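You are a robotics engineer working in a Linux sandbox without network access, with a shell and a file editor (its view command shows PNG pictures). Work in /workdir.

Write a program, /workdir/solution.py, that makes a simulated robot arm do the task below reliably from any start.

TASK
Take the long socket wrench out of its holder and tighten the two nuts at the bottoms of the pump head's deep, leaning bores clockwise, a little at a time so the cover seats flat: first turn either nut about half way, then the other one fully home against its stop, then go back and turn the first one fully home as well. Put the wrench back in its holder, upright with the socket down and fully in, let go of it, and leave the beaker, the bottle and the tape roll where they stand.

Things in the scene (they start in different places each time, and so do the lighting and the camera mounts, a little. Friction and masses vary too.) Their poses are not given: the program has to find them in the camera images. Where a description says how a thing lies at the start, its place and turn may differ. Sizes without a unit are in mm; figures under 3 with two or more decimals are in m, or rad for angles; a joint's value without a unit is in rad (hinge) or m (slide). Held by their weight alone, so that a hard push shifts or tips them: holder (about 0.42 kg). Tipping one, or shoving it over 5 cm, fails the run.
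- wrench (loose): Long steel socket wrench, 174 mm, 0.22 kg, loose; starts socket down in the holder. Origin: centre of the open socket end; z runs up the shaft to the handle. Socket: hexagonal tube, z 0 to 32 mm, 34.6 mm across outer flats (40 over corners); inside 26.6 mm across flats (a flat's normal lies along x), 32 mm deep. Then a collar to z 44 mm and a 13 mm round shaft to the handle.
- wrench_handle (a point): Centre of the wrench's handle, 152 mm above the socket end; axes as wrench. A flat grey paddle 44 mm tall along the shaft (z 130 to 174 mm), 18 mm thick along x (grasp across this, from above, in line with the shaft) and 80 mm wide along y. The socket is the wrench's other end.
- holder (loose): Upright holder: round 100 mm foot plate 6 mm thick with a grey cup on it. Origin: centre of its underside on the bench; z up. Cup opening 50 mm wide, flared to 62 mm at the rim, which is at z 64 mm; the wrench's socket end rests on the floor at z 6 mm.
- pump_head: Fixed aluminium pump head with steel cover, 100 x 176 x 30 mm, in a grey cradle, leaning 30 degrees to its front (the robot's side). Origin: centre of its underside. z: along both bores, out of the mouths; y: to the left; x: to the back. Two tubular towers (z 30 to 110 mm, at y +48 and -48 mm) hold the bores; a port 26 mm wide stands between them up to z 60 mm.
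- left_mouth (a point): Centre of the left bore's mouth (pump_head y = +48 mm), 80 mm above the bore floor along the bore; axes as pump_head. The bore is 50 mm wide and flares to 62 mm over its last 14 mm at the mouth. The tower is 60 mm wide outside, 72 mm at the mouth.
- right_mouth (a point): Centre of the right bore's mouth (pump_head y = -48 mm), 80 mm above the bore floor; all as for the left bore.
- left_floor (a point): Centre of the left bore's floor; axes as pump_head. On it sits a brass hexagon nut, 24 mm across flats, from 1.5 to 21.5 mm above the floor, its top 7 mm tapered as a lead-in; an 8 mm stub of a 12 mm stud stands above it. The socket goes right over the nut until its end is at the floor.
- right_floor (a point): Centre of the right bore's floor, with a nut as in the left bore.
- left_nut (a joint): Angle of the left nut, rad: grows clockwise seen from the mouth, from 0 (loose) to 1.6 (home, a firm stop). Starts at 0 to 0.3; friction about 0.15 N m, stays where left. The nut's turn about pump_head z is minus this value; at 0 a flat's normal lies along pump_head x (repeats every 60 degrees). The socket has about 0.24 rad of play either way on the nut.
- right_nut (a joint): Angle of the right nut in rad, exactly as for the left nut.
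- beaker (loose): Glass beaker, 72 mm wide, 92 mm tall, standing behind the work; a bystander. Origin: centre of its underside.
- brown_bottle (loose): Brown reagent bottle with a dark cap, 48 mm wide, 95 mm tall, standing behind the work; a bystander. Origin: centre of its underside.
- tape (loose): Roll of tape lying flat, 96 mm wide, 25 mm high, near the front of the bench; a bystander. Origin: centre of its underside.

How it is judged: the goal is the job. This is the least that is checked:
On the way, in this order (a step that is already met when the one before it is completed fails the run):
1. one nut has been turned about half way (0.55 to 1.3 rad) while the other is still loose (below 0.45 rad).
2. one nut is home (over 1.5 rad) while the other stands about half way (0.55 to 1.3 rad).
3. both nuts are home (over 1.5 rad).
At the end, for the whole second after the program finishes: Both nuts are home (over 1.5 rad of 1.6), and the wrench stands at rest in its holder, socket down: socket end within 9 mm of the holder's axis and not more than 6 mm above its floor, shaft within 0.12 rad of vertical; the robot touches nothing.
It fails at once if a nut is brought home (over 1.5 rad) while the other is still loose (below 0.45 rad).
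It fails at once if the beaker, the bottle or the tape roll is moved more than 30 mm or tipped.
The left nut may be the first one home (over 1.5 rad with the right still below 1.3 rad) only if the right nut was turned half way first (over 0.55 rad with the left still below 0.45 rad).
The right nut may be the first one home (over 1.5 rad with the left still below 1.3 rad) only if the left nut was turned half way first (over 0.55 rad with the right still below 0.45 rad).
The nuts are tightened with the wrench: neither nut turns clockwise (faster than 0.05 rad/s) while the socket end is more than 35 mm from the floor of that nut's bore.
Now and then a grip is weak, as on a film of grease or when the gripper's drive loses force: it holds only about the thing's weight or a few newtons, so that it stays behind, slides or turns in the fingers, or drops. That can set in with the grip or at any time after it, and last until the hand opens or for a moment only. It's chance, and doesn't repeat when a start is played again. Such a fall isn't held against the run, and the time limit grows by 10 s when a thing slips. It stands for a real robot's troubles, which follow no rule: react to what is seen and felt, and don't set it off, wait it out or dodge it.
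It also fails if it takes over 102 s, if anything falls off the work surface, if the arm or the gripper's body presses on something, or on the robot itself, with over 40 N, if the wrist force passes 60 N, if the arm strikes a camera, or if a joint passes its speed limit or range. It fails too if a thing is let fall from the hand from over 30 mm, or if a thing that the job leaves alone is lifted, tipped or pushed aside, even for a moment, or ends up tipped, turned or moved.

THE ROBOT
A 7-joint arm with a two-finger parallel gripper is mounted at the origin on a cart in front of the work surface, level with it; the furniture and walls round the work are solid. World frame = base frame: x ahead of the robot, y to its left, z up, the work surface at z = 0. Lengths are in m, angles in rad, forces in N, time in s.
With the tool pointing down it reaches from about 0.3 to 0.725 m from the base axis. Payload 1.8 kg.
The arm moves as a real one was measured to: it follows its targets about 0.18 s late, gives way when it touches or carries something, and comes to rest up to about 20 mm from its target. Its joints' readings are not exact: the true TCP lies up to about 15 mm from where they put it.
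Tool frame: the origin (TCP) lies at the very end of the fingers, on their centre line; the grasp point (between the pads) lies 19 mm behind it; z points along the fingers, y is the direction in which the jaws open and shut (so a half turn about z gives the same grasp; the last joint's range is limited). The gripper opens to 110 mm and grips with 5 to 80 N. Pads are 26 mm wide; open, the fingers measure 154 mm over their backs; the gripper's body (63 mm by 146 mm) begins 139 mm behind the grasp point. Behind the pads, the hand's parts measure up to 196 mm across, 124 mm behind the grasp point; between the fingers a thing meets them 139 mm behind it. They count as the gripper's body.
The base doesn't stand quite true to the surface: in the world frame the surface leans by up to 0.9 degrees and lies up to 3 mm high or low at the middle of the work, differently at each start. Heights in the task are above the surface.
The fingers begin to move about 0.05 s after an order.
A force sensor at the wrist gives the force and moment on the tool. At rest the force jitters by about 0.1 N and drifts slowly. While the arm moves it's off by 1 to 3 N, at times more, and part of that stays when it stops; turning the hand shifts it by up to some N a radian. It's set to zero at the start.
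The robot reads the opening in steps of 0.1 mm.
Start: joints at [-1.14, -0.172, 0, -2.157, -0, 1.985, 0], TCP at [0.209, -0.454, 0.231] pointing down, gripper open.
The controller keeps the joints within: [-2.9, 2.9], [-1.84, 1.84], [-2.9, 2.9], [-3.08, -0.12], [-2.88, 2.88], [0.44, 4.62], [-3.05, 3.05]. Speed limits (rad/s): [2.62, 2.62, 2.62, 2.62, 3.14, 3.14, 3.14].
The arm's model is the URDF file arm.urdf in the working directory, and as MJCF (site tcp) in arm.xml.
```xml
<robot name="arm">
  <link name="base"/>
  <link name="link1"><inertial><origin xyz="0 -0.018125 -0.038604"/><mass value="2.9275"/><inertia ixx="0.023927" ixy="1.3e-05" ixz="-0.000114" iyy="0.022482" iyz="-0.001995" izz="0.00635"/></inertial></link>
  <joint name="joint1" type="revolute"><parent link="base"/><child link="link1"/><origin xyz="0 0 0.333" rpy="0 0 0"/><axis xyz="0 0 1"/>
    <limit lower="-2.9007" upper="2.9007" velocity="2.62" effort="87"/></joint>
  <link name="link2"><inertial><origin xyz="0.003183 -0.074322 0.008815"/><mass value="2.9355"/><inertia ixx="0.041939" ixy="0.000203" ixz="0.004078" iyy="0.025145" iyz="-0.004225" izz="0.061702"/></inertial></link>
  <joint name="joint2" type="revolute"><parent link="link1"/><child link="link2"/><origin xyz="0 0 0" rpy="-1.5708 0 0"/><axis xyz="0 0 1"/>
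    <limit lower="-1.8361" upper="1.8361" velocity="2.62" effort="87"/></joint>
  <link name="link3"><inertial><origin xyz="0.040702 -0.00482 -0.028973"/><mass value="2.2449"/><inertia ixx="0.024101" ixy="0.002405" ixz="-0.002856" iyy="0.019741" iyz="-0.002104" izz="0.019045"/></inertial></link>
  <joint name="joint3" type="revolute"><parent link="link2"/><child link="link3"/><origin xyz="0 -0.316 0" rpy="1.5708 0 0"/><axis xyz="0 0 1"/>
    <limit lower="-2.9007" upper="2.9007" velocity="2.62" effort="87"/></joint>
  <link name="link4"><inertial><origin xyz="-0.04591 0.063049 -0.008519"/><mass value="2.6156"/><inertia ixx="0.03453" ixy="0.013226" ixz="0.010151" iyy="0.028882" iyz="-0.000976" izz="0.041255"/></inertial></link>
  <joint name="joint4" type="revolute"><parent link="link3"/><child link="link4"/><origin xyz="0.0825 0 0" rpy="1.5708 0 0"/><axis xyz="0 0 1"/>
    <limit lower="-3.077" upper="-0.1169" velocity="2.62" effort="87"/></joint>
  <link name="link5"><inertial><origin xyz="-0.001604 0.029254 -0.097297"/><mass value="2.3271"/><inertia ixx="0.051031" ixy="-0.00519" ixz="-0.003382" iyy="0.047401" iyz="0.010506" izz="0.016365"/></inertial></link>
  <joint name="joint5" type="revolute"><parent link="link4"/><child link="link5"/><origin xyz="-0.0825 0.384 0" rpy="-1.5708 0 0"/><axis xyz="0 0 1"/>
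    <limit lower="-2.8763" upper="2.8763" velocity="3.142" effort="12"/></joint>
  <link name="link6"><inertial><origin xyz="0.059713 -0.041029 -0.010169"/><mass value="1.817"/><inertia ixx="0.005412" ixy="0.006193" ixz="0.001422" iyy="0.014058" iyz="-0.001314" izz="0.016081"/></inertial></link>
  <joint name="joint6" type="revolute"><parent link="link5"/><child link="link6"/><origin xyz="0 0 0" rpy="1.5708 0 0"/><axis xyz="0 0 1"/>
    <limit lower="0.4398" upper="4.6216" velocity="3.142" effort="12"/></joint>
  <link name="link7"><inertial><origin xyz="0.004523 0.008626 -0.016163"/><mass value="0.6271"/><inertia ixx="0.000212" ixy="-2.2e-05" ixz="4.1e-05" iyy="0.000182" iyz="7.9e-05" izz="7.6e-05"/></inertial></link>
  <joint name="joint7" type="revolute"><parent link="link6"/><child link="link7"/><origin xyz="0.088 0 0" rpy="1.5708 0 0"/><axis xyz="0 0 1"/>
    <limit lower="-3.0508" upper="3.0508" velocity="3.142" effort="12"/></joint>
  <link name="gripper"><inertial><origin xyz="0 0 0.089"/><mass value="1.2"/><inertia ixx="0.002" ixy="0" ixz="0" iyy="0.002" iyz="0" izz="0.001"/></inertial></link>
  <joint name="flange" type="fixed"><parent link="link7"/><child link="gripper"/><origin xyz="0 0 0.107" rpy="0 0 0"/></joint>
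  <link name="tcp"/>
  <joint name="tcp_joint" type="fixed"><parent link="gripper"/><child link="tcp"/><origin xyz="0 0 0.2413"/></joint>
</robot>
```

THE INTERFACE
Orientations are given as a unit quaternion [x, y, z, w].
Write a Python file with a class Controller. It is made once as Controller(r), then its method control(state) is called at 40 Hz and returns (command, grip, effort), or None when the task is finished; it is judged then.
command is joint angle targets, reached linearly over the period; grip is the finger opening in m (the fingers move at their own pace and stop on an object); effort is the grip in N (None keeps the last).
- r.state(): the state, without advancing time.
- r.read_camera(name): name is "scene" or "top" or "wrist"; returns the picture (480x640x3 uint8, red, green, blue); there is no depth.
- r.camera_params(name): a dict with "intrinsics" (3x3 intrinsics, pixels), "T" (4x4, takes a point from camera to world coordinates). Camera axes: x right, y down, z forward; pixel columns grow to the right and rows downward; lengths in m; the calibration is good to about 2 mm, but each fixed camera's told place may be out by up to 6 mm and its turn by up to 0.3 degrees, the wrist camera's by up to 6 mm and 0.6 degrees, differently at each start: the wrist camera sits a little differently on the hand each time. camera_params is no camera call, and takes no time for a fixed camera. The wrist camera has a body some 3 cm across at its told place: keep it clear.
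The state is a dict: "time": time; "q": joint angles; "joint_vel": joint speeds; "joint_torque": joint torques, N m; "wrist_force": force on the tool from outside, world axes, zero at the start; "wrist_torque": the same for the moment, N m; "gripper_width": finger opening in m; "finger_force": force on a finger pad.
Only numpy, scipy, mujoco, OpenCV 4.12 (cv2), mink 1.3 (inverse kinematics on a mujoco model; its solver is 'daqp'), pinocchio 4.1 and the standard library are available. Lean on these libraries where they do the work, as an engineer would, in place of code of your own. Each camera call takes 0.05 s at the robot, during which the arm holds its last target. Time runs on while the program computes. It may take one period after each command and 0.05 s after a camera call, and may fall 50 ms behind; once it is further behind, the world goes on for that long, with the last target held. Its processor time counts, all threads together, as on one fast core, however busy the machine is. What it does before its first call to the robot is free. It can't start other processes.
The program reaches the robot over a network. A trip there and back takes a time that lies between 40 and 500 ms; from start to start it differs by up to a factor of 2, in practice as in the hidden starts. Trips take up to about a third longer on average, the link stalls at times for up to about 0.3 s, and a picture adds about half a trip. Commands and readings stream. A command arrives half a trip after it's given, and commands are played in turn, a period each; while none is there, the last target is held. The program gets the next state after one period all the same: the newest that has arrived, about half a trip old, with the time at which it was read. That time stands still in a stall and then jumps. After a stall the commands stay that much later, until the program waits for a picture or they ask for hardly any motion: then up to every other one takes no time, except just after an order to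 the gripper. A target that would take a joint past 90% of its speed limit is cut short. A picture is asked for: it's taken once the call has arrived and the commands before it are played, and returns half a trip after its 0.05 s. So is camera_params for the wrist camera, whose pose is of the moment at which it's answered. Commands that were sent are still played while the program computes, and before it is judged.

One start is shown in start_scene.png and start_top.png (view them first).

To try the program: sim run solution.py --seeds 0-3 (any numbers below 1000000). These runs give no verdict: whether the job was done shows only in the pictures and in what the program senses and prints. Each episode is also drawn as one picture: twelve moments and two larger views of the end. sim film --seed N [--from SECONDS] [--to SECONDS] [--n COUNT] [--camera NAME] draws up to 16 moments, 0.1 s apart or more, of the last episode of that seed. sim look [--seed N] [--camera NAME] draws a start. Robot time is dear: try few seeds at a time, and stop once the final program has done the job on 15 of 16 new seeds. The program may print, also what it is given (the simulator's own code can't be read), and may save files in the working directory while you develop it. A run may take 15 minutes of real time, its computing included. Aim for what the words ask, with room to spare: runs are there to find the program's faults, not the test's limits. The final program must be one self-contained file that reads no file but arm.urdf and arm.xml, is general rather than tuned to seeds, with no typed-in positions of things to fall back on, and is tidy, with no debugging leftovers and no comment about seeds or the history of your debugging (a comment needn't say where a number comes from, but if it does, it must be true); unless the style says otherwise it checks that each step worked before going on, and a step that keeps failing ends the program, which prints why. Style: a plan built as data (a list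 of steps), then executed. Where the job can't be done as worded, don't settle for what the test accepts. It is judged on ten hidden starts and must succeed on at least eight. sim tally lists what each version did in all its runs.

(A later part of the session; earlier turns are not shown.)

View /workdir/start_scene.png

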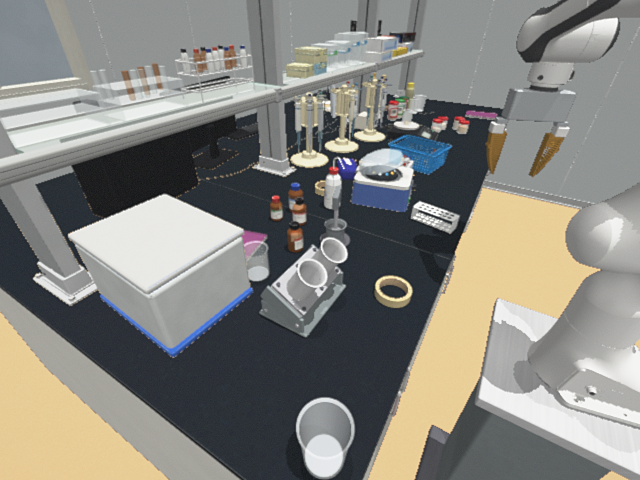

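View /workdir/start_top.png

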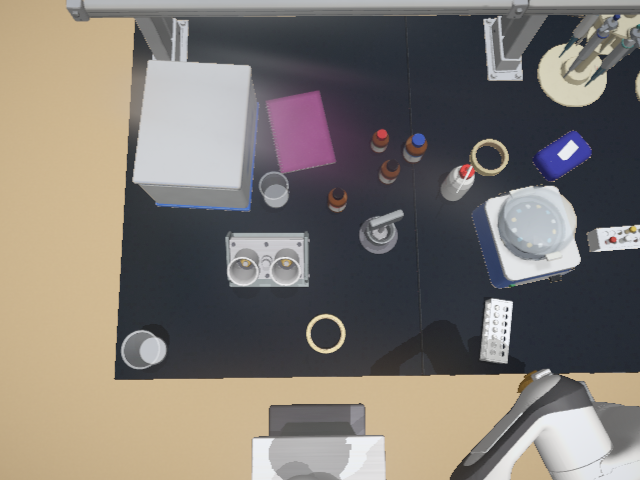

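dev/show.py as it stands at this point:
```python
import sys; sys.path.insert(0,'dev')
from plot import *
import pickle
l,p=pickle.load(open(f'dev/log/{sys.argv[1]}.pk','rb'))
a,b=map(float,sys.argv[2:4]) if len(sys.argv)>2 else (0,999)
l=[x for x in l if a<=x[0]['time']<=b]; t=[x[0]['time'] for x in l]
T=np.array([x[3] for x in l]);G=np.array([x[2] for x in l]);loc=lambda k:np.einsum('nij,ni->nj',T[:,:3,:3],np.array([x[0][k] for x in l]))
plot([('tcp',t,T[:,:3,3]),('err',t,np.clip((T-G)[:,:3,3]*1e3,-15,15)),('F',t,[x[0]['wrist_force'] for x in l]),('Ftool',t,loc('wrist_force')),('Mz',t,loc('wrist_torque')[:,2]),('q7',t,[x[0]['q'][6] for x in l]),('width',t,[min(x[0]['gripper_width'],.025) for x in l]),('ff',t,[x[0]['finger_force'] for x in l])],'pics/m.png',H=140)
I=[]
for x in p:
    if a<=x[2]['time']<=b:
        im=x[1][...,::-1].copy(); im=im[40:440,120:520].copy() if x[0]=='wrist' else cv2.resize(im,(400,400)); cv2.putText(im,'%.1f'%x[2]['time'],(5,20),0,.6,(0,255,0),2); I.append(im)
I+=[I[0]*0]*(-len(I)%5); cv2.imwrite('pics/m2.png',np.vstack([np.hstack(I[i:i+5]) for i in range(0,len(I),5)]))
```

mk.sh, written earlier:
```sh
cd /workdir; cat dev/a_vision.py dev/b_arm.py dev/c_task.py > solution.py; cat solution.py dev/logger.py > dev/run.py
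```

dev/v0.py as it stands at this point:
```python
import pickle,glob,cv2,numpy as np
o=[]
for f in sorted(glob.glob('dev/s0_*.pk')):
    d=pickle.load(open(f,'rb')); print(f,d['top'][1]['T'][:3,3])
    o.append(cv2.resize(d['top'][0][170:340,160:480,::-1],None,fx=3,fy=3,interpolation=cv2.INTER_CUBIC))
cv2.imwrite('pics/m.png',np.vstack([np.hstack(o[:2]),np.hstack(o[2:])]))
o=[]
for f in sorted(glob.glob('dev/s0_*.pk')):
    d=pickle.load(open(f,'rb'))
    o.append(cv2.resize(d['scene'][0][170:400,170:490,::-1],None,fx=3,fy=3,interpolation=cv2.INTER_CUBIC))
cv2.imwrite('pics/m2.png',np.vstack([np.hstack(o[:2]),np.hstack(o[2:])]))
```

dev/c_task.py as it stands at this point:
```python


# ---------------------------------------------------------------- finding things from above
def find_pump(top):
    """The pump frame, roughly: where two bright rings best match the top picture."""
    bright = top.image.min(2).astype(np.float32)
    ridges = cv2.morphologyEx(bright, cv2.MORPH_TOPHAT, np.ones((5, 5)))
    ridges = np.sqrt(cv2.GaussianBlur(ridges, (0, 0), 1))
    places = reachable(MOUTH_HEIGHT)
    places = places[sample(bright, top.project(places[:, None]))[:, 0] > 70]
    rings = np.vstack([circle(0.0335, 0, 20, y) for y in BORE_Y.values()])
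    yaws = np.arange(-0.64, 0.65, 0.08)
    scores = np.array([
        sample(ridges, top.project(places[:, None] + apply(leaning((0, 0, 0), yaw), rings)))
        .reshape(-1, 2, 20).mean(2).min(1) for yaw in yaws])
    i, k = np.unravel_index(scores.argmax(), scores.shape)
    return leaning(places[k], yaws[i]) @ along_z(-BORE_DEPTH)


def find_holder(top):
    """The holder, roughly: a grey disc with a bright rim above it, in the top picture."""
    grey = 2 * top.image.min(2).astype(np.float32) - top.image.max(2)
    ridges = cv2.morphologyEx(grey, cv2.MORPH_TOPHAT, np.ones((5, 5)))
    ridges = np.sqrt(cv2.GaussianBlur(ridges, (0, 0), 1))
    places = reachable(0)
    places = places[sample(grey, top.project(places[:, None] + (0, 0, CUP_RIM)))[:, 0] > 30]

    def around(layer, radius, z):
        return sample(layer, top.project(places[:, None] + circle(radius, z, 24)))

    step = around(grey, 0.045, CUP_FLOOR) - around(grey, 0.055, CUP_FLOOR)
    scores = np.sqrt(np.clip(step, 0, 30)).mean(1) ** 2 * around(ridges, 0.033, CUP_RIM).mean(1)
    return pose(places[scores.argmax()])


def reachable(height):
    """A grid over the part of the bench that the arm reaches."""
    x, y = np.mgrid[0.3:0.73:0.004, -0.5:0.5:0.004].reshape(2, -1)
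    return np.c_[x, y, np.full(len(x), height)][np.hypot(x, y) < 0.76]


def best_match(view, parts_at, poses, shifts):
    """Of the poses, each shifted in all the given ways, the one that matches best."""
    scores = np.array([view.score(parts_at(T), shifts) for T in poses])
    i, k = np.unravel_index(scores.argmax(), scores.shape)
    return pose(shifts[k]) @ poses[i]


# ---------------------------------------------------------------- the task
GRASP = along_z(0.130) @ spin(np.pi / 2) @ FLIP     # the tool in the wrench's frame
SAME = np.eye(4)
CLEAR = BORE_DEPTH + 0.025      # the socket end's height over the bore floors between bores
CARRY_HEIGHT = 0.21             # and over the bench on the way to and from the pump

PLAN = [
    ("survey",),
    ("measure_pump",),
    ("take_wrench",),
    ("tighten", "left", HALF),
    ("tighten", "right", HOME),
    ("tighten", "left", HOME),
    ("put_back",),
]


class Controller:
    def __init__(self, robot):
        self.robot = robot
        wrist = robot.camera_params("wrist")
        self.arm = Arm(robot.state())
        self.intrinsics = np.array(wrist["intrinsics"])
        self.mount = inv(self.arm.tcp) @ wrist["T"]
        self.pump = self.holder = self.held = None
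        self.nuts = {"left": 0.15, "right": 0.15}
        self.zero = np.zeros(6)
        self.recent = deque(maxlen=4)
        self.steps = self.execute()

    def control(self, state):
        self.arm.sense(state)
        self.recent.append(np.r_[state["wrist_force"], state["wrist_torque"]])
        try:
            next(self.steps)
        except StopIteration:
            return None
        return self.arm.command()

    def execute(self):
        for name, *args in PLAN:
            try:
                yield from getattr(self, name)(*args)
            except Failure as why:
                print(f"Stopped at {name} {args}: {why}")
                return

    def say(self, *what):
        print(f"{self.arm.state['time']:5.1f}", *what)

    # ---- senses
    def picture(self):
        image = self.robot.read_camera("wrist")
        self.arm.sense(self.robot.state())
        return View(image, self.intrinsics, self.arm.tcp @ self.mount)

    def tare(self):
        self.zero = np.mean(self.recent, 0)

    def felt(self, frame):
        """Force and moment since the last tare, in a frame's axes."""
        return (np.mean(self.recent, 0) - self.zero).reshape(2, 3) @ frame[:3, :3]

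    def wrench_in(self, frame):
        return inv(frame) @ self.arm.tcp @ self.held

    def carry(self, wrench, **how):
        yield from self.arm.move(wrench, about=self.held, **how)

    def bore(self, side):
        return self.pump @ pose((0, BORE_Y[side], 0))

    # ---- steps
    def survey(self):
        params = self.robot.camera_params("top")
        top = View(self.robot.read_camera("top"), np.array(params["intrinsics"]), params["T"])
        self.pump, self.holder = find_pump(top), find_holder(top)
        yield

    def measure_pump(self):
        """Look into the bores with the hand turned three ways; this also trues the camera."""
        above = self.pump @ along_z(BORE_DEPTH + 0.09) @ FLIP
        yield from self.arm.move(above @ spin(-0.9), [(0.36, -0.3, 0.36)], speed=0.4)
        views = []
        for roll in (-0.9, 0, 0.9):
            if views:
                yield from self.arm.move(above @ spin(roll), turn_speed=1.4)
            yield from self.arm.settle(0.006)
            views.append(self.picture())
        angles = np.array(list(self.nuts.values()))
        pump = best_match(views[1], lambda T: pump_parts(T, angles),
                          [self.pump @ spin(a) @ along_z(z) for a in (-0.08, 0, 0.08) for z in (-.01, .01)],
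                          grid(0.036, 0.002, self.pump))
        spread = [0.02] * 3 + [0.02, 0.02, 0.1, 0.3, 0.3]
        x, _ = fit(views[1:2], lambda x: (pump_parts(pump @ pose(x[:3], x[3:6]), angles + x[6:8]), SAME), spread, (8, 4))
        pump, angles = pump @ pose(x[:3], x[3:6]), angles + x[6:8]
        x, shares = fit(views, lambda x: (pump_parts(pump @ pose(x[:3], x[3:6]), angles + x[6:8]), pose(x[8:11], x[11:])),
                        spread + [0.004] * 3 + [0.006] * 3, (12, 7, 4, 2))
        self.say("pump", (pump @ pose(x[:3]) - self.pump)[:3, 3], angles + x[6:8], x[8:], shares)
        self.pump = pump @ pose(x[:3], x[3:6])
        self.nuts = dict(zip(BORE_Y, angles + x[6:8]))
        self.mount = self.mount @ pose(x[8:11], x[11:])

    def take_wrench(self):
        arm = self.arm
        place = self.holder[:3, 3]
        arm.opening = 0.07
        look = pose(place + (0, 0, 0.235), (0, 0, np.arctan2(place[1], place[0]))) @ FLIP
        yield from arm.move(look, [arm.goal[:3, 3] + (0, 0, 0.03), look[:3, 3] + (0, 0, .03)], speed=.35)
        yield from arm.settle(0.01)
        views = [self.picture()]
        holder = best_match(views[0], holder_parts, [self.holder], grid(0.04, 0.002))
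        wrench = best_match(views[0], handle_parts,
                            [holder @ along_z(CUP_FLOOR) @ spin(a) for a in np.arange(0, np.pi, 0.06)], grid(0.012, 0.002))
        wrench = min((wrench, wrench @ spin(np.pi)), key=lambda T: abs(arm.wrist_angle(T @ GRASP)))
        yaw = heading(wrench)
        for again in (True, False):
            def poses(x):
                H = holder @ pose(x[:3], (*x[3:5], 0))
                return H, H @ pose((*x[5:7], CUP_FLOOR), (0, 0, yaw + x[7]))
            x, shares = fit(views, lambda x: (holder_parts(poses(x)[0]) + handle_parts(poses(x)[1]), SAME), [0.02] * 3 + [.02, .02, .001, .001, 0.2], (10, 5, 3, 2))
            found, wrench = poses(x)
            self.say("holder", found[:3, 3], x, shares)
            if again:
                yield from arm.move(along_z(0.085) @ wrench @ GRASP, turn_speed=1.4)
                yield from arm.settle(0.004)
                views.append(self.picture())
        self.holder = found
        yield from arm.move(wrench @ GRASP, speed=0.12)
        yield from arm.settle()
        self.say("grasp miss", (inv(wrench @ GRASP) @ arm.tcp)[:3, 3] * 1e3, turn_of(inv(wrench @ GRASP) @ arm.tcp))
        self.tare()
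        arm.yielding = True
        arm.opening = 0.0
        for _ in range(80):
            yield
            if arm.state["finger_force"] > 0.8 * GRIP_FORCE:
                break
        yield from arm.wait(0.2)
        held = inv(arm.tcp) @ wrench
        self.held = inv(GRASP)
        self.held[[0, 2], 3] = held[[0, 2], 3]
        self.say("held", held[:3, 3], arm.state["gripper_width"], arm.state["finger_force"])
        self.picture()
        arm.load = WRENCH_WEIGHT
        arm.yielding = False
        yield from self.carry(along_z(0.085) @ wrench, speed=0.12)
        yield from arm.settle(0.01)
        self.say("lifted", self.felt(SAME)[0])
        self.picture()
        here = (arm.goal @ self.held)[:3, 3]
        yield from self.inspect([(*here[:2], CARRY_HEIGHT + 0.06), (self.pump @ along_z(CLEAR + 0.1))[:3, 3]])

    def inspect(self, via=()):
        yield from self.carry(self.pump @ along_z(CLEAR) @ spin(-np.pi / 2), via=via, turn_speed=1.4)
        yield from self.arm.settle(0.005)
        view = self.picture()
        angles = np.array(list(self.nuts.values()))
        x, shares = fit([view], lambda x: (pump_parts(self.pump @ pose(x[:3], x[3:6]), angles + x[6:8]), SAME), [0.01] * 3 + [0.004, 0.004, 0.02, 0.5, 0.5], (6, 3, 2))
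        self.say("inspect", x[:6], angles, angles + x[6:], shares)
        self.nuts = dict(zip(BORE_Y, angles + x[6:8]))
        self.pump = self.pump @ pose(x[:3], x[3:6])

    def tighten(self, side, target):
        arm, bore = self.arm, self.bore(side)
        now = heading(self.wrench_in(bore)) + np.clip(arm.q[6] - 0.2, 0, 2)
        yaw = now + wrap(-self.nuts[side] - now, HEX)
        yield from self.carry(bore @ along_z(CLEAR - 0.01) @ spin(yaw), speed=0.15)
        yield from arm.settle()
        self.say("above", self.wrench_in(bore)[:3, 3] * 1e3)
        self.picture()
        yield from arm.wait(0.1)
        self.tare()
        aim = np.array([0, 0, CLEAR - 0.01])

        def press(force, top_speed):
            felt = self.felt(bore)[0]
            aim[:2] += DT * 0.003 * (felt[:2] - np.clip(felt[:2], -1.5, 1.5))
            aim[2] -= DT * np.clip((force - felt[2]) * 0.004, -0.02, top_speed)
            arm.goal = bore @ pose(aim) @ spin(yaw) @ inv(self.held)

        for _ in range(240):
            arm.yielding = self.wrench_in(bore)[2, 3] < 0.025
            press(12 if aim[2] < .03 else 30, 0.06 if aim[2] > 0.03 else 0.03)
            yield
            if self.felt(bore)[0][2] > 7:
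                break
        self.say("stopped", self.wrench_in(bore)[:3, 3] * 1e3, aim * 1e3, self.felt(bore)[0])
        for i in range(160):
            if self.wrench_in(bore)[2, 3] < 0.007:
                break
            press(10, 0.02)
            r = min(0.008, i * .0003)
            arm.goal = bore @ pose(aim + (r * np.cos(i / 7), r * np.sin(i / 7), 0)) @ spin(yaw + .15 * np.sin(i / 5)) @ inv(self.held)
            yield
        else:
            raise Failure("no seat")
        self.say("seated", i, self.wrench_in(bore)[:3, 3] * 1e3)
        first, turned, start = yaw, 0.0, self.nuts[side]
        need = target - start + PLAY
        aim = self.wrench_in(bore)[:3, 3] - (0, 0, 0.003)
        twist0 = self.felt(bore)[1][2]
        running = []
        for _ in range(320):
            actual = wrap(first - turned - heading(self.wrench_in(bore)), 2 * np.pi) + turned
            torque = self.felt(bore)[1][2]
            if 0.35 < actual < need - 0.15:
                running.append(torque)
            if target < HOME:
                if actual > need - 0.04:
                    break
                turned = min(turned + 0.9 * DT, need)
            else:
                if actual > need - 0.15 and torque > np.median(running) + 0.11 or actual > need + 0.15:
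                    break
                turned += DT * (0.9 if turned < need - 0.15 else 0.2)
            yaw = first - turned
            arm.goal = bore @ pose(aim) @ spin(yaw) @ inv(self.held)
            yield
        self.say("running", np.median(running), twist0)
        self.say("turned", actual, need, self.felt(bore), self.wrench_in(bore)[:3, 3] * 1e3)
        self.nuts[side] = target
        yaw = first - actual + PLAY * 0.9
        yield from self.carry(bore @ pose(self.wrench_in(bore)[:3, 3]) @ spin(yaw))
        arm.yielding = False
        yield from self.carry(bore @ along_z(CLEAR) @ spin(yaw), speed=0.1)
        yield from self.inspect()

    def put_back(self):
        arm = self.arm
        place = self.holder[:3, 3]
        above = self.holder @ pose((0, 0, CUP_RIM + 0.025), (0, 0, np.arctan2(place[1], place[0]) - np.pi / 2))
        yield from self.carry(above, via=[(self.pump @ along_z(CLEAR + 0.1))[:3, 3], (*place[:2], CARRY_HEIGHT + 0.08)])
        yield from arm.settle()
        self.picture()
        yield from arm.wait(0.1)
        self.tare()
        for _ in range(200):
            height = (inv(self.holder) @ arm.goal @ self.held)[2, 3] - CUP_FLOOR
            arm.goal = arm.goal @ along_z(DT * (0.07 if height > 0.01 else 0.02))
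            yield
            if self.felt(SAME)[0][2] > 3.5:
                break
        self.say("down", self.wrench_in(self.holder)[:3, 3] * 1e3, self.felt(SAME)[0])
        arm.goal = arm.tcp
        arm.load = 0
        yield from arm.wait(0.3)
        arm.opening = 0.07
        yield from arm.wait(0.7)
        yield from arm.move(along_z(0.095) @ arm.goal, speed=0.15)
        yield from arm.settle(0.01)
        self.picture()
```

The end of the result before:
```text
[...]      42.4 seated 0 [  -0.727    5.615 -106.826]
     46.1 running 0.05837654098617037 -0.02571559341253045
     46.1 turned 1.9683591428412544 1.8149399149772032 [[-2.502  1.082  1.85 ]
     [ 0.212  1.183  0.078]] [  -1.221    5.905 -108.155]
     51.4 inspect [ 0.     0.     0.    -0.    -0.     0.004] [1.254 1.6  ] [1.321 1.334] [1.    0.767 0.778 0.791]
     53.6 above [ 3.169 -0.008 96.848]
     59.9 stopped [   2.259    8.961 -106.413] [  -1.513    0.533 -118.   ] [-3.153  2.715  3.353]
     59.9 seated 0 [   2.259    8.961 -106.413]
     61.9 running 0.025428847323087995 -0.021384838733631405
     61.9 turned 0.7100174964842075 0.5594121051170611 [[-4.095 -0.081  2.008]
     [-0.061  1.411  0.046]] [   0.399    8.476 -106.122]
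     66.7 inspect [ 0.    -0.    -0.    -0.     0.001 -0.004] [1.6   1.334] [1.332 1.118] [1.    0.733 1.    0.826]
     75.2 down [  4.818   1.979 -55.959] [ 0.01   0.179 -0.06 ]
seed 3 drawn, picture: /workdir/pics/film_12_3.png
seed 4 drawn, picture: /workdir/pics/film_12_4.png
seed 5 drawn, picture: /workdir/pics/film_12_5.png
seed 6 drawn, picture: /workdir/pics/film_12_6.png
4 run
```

```bash
cd /workdir; mkdir -p dev/tops; cat > dev/p2.py <<'E'
import pickle
class Controller:
    def __init__(s,r):
        d={c:(r.read_camera(c),r.camera_params(c)) for c in('top','scene')}
        tag='%05d'%(abs(d['top'][1]['T'][0,3])*1e6%1e5); print(tag); pickle.dump(d,open(f'/workdir/dev/tops/{tag}.pk','wb'))
    def control(s,st): return None
E
sim run dev/p2.py --seeds 5-24 | grep -E '^seed|^    [0-9]' | paste - - | awk '{print $2,$NF}' | tr '\n' ' '; cp dev/s0_* dev/tops/
cat > dev/v6.py <<'E'
import sys,pickle,glob,time
exec(open('solution.py').read())
np.set_printoptions(precision=3,suppress=True,linewidth=170)
I=[]
for f in sorted(glob.glob('dev/tops/*')):
    d=pickle.load(open(f,'rb')); v=View(d['top'][0],d['top'][1]['intrinsics'],d['top'][1]['T']); t=time.time()
    P=find_pump(v);H=find_holder(v); print(f[-12:],(P@along_z(.08))[:3,3],round(heading(P),2),H[:3,3],round(time.time()-t,2))
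    im=v.image[...,::-1].copy()
    for p in pump_parts(P,(0,0))[1::2]+holder_parts(H):
        for u in v.project(p.points)[::2]: cv2.circle(im,tuple(u.round().astype(int)),0,(0,0,255),-1)
    im=im[140:380,150:490].copy(); cv2.putText(im,f[-8:-3],(0,230),0,.5,(0,255,0)); I.append(im)
I+=[I[0]*0]*(-len(I)%6); cv2.imwrite('pics/m.png',np.vstack([np.hstack(I[i:i+6]) for i in range(0,len(I),6)]))
E
OMP_NUM_THREADS=1 python dev/v6.py
```

View /workdir/pics/m.png

View /workdir/pics/film_12_5.png

```text
5: 02664 6: 25294 7: 17190 8: 08524 9: 14195 10: 29444 11: 95063 12: 92819 13: 38256 14: 92363 15: 02031 16: 02995 17: 18307 18: 79085 19: 95196 20: 19645 21: 43989 22: 36943 23: 01667 24: 11246 ops/01667.pk [ 0.552 -0.144  0.154] -0.24 [0.568 0.224 0.   ] 0.24
ops/02031.pk [ 0.528 -0.156  0.154] -0.32 [0.4   0.048 0.   ] 0.29
ops/02664.pk [0.496 0.188 0.154] 0.16 [0.424 0.016 0.   ] 0.2
ops/02995.pk [0.496 0.164 0.154] -0.0 [ 0.608 -0.252  0.   ] 0.16
ops/08524.pk [0.464 0.164 0.154] -0.16 [ 0.596 -0.24   0.   ] 0.18
ops/11246.pk [ 0.568 -0.216  0.154] 0.08 [0.544 0.256 0.   ] 0.17
ops/14195.pk [0.56  0.236 0.154] 0.08 [0.372 0.432 0.   ] 0.16
ops/17190.pk [ 0.516 -0.12   0.154] -0.16 [0.584 0.196 0.   ] 0.16
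ops/18307.pk [ 0.468 -0.184  0.154] 0.16 [0.42  0.056 0.   ] 0.23
ops/19645.pk [ 0.54  -0.18   0.154] 0.08 [0.544 0.124 0.   ] 0.21
ops/25294.pk [0.556 0.136 0.154] 0.24 [0.432 0.052 0.   ] 0.23
ops/29444.pk [0.504 0.124 0.154] -0.32 [ 0.652 -0.26   0.   ] 0.23
ops/36943.pk [ 0.576 -0.2    0.154] 0.16 [0.58  0.188 0.   ] 0.18
ops/38256.pk [0.552 0.252 0.154] -0.0 [0.404 0.052 0.   ] 0.21
ops/43989.pk [0.512 0.168 0.154] -0.24 [ 0.54  -0.264  0.   ] 0.19
ops/79085.pk [ 0.572 -0.188  0.154] 0.24 [0.608 0.24  0.   ] 0.17
ops/92363.pk [ 0.524 -0.172  0.154] 0.24 [0.632 0.252 0.   ] 0.16
ops/92819.pk [ 0.48  -0.1    0.154] -0.24 [0.604 0.2   0.   ] 0.16
ops/95063.pk [0.532 0.208 0.154] -0.24 [ 0.556 -0.216  0.   ] 0.18
ops/95196.pk [0.476 0.204 0.154] -0.16 [0.4  0.08 0.  ] 0.2
s0_0_1018.pk [ 0.572 -0.184  0.154] -0.16 [0.572 0.264 0.   ] 0.15
s0_1_1017.pk [0.472 0.18  0.154] 0.24 [ 0.592 -0.184  0.   ] 0.17
s0_2_1020.pk [ 0.476 -0.208  0.154] -0.0 [0.516 0.196 0.   ] 0.18
s0_3_1021.pk [ 0.584 -0.224  0.154] -0.0 [0.54  0.124 0.   ] 0.17
```

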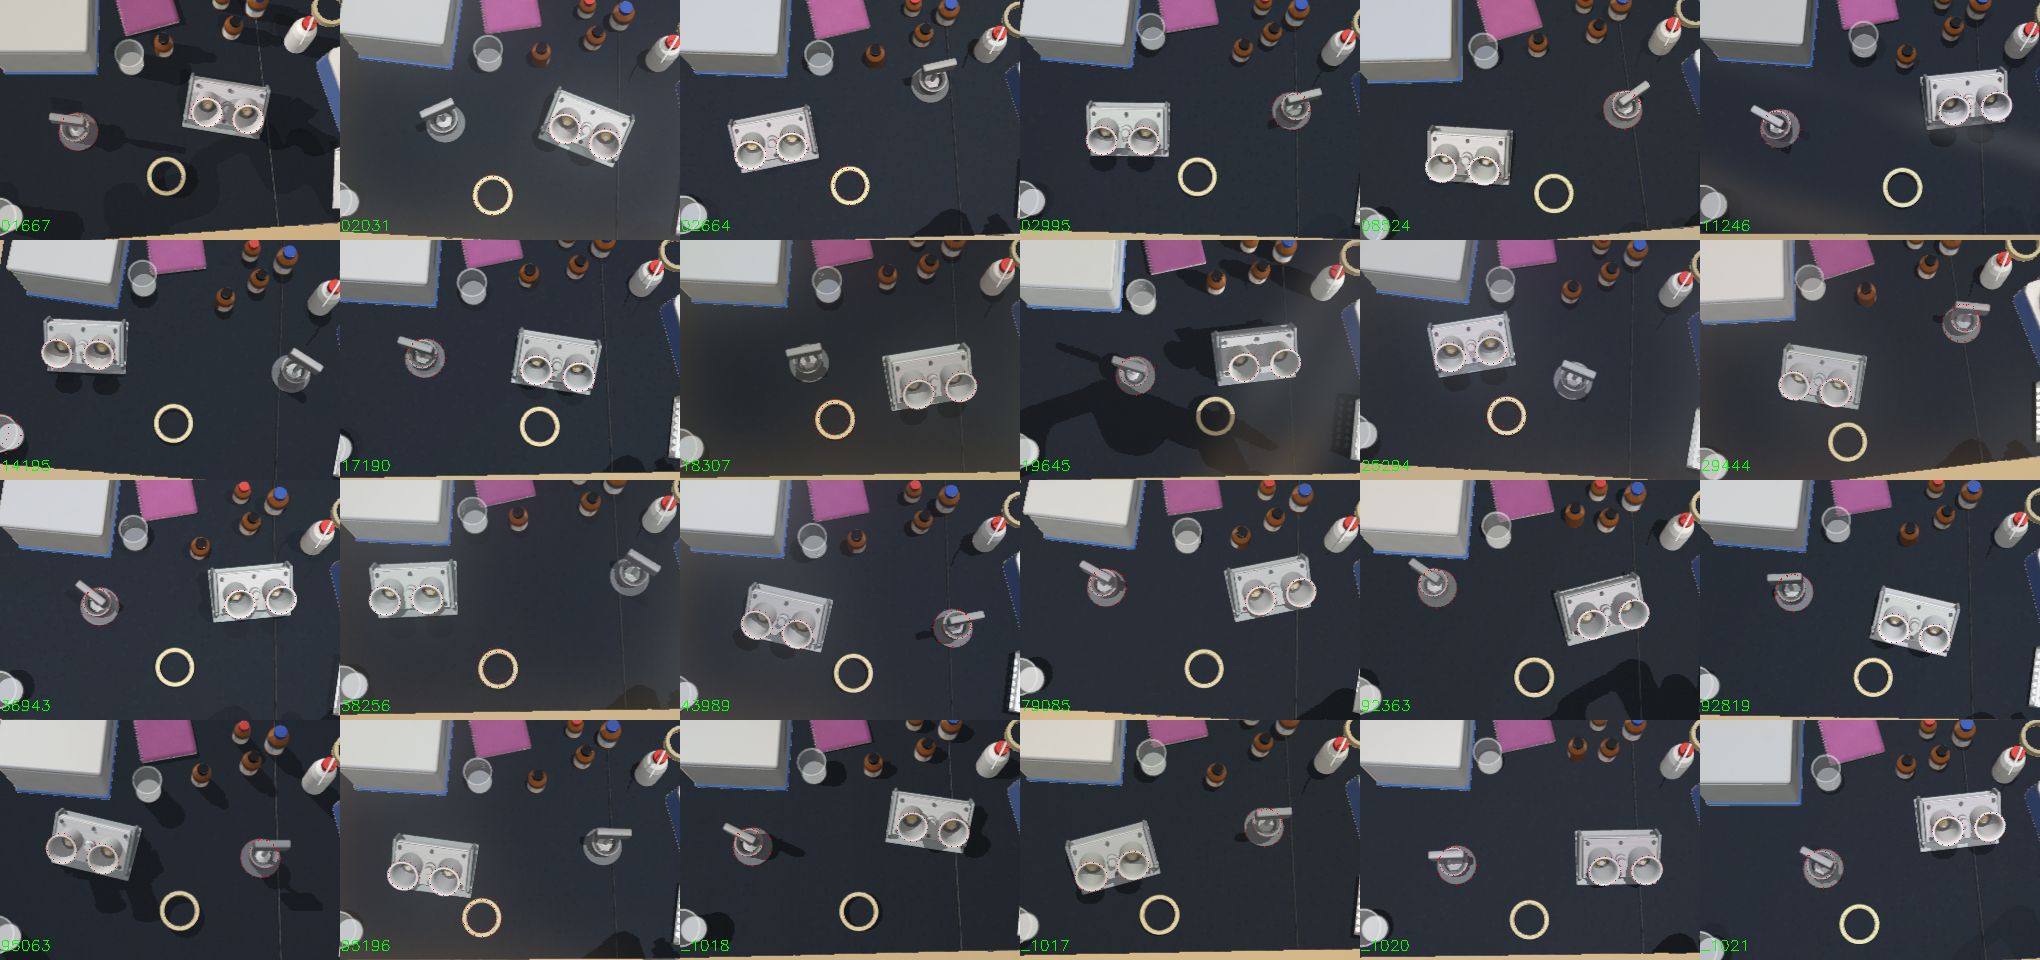

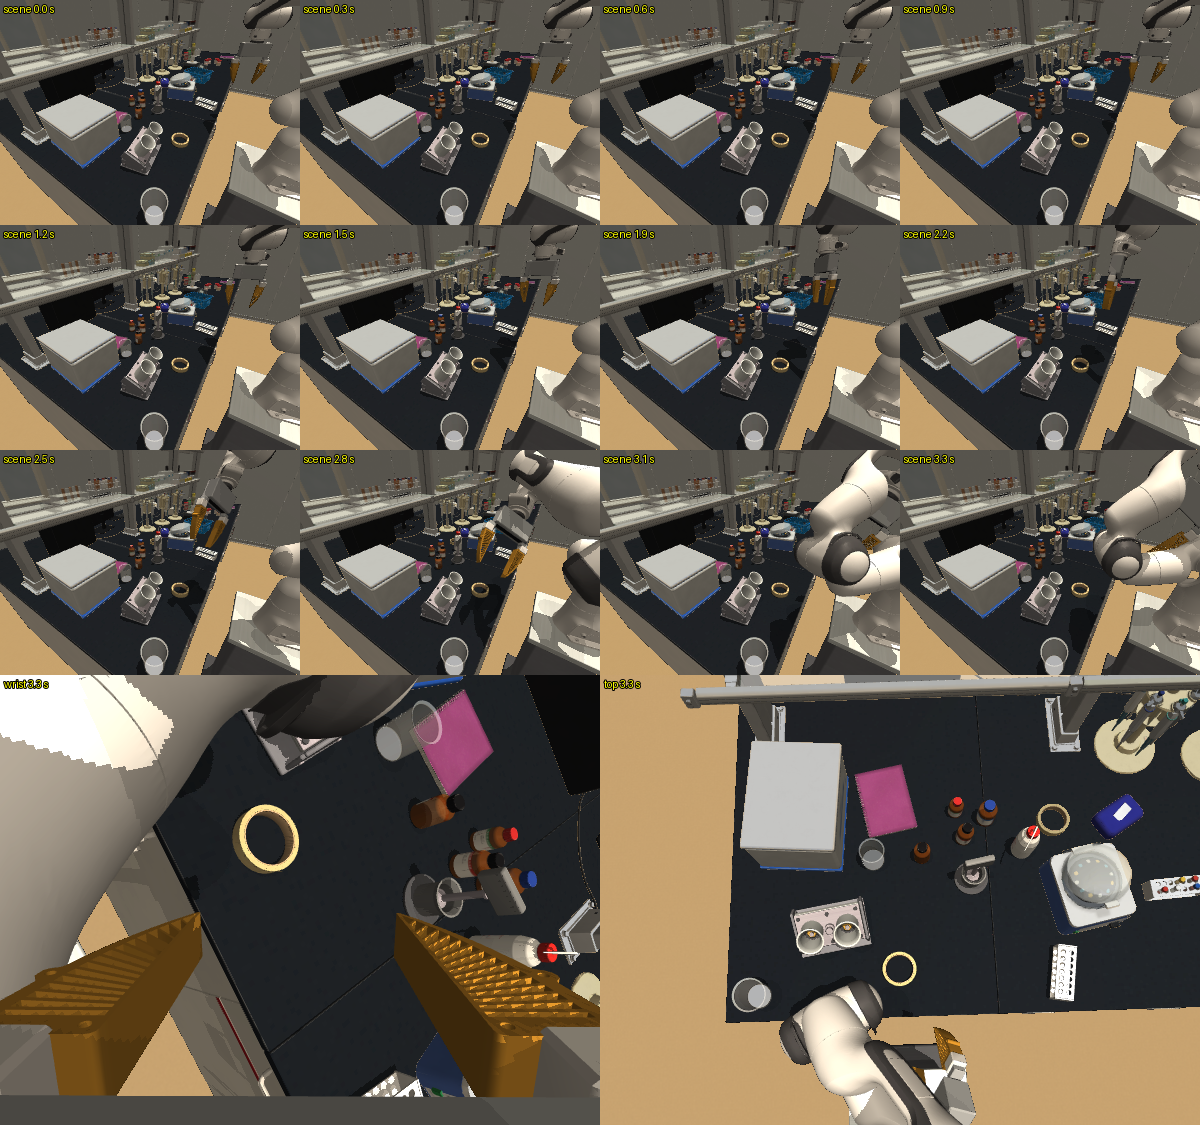

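```bash
cd /workdir; python - <<'E'
s=open('dev/c_task.py').read()
a=s.index("def find_holder");b=s.index("def reachable")
s=s[:a]+'''def find_holder(top):
    """The holder, roughly: a filled grey disc with the handle over it, in the top picture."""
    grey = 2 * top.image.min(2).astype(np.float32) - top.image.max(2)
    places = reachable(0)
    places = places[sample(grey, top.project(places[:, None] + (0, 0, CUP_RIM)))[:, 0] > 25]

    def around(radius):
        return sample(grey, top.project(places[:, None] + circle(radius, CUP_FLOOR, 24)))

    outside = around(0.056)
    bench = np.median(outside, axis=1, keepdims=True)
    filled = np.clip(np.hstack([around(r) for r in (0.015, 0.03, 0.044)]) - bench, 0, 15).mean(1)
    discs = filled * np.clip(around(0.044) - outside, 0, 15).mean(1)
    found = []
    for _ in range(4):
        place = places[discs.argmax()]
        standing = [pose(place + (0, 0, CUP_FLOOR), (0, 0, a)) for a in np.arange(0, np.pi, 0.15)]
        handle = max(top.score(handle_parts(T), grid(0.009, 0.003), 1.0).max() for T in standing)
        cup = top.score(holder_parts(pose(place)), grid(0.006, 0.002), 1.0).max()
        found.append((discs.max() * handle * cup, place, discs.max(), handle, cup))
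        discs[np.linalg.norm(places - place, axis=1) < 0.06] = 0
    print([np.round([f[0],*f[2:]],2) for f in found][:3])
    return pose(max(found, key=lambda f: f[0])[1])


'''+s[b:]
open('dev/c_task.py','w').write(s)
E
sh dev/mk.sh; OMP_NUM_THREADS=1 python dev/v6.py | sed 's/array//g'; python dev/show.py 06088 26 43
```

View /workdir/pics/m.png

```text
[([ 73.65, 225.  ,   0.53,   0.62], dtype=float32), ([142.69, 215.62,   0.81,   0.81], dtype=float32), ([ 43.84, 145.45,   0.63,   0.48], dtype=float32)]
ops/01667.pk [ 0.552 -0.144  0.154] -0.24 [0.564 0.224 0.   ] 0.27
[([ 49.04, 221.86,   0.38,   0.58], dtype=float32), ([110.61, 215.62,   0.79,   0.65], dtype=float32), ([ 13.27, 125.25,   0.33,   0.32], dtype=float32)]
ops/02031.pk [ 0.528 -0.156  0.154] -0.32 [0.576 0.18  0.   ] 0.34
[([ 76.21, 225.  ,   0.54,   0.63], dtype=float32), ([133.21, 213.02,   0.8 ,   0.78], dtype=float32), ([ 25.67, 127.18,   0.42,   0.48], dtype=float32)]
ops/02664.pk [0.496 0.188 0.154] 0.16 [ 0.684 -0.204  0.   ] 0.27
[([ 78.42, 225.  ,   0.56,   0.62], dtype=float32), ([146.83, 215.62,   0.81,   0.84], dtype=float32), ([ 31.56, 139.15,   0.47,   0.49], dtype=float32)]
ops/02995.pk [0.496 0.164 0.154] -0.0 [ 0.608 -0.256  0.   ] 0.25
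[([ 76.68, 225.  ,   0.54,   0.64], dtype=float32), ([172.91, 218.63,   0.89,   0.89], dtype=float32), ([ 36.59, 163.28,   0.6 ,   0.37], dtype=float32)]
ops/08524.pk [0.464 0.164 0.154] -0.16 [ 0.6  -0.24  0.  ] 0.28
[([ 72.04, 225.  ,   0.52,   0.62], dtype=float32), ([169.04, 215.62,   0.94,   0.83], dtype=float32), ([ 27.08, 133.47,   0.58,   0.35], dtype=float32)]
ops/11246.pk [ 0.568 -0.216  0.154] 0.08 [0.544 0.256 0.   ] 0.23
[([ 75.09, 225.  ,   0.53,   0.63], dtype=float32), ([ 95.64, 182.18,   0.81,   0.65], dtype=float32), ([ 15.02, 133.45,   0.32,   0.35], dtype=float32)]
ops/14195.pk [0.56  0.236 0.154] 0.08 [ 0.584 -0.284  0.   ] 0.22
[([ 75.48, 225.  ,   0.53,   0.63], dtype=float32), ([130.03, 215.62,   0.8 ,   0.75], dtype=float32), ([ 17.48, 142.09,   0.34,   0.36], dtype=float32)]
ops/17190.pk [ 0.516 -0.12   0.154] -0.16 [0.58  0.196 0.   ] 0.25
[([ 66.56, 225.  ,   0.5 ,   0.6 ], dtype=float32), ([134.47, 215.62,   0.91,   0.69], dtype=float32), ([ 27.54, 148.16,   0.54,   0.34], dtype=float32)]
ops/18307.pk [ 0.468 -0.184  0.154] 0.16 [0.56  0.112 0.   ] 0.3
[([ 81.88, 225.  ,   0.55,   0.67], dtype=float32), ([123.26, 215.62,   0.78,   0.73], dtype=float32), ([ 37.37, 147.02,   0.58,   0.44], dtype=float32)]
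ops/19645.pk [ 0.54  -0.18   0.154] 0.08 [0.54  0.124 0.   ] 0.28
[([138.22, 225.  ,   0.85,   0.72], dtype=float32), ([ 73.32, 224.71,   0.53,   0.62], dtype=float32), ([ 15.22, 123.71,   0.37,   0.33], dtype=float32)]
ops/25294.pk [0.556 0.136 0.154] 0.24 [ 0.532 -0.116  0.   ] 0.29
[([ 71.36, 225.  ,   0.52,   0.61], dtype=float32), ([104.62, 204.77,   0.79,   0.64], dtype=float32), ([ 23.97, 147.07,   0.4 ,   0.41], dtype=float32)]
ops/29444.pk [0.504 0.124 0.154] -0.32 [ 0.652 -0.26   0.   ] 0.28
[([ 73.58, 225.  ,   0.53,   0.62], dtype=float32), ([150.83, 218.75,   0.86,   0.8 ], dtype=float32), ([ 17.45, 140.5 ,   0.35,   0.36], dtype=float32)]
ops/36943.pk [ 0.576 -0.2    0.154] 0.16 [0.58  0.184 0.   ] 0.3
[([ 66.63, 222.27,   0.49,   0.61], dtype=float32), ([ 95.7 , 187.5 ,   0.81,   0.63], dtype=float32), ([ 16.82, 134.69,   0.36,   0.35], dtype=float32)]
ops/38256.pk [0.552 0.252 0.154] -0.0 [ 0.62  -0.284  0.   ] 0.28
[([ 69.63, 221.19,   0.52,   0.61], dtype=float32), ([159.31, 216.74,   0.92,   0.8 ], dtype=float32), ([ 25.64, 157.54,   0.4 ,   0.41], dtype=float32)]
ops/43989.pk [0.512 0.168 0.154] -0.24 [ 0.54  -0.264  0.   ] 0.26
[([ 73.29, 224.48,   0.53,   0.61], dtype=float32), ([150.63, 215.97,   0.84,   0.84], dtype=float32), ([ 21.35, 132.27,   0.46,   0.35], dtype=float32)]
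ops/79085.pk [ 0.572 -0.188  0.154] 0.24 [0.612 0.24  0.   ] 0.28
[([ 71.64, 225.  ,   0.53,   0.61], dtype=float32), ([144.28, 216.91,   0.78,   0.85], dtype=float32), ([ 32.25, 148.12,   0.57,   0.38], dtype=float32)]
ops/92363.pk [ 0.524 -0.172  0.154] 0.24 [0.632 0.256 0.   ] 0.27
[([ 74.95, 225.  ,   0.54,   0.62], dtype=float32), ([126.23, 215.62,   0.82,   0.71], dtype=float32), ([ 30.09, 133.5 ,   0.58,   0.39], dtype=float32)]
ops/92819.pk [ 0.48  -0.1    0.154] -0.24 [0.612 0.2   0.   ] 0.2
[([ 69.27, 225.  ,   0.5 ,   0.62], dtype=float32), ([148.82, 213.7 ,   0.87,   0.8 ], dtype=float32), ([ 35.13, 145.95,   0.59,   0.41], dtype=float32)]
ops/95063.pk [0.532 0.208 0.154] -0.24 [ 0.552 -0.216  0.   ] 0.19
[([ 62.65, 225.  ,   0.48,   0.58], dtype=float32), ([130.39, 215.62,   0.77,   0.79], dtype=float32), ([ 28.04, 166.28,   0.4 ,   0.42], dtype=float32)]
ops/95196.pk [0.476 0.204 0.154] -0.16 [ 0.58  -0.232  0.   ] 0.26
[([ 70.47, 225.  ,   0.51,   0.61], dtype=float32), ([153.46, 220.76,   0.86,   0.81], dtype=float32), ([ 19.7 , 128.08,   0.41,   0.38], dtype=float32)]
s0_0_1018.pk [ 0.572 -0.184  0.154] -0.16 [0.572 0.264 0.   ] 0.2
[([ 76.13, 225.  ,   0.54,   0.63], dtype=float32), ([140.76, 213.95,   0.85,   0.78], dtype=float32), ([ 32.95, 134.02,   0.58,   0.42], dtype=float32)]
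s0_1_1017.pk [0.472 0.18  0.154] 0.24 [ 0.592 -0.188  0.   ] 0.25
[([ 72.03, 225.  ,   0.52,   0.62], dtype=float32), ([151.25, 216.89,   0.84,   0.83], dtype=float32), ([ 20.9 , 151.28,   0.36,   0.39], dtype=float32)]
s0_2_1020.pk [ 0.476 -0.208  0.154] -0.0 [0.516 0.2   0.   ] 0.27
[([ 73.24, 225.  ,   0.54,   0.61], dtype=float32), ([142.  , 217.95,   0.85,   0.77], dtype=float32), ([ 15.43, 139.37,   0.32,   0.34], dtype=float32)]
s0_3_1021.pk [ 0.584 -0.224  0.154] -0.0 [0.544 0.12  0.   ] 0.25
```

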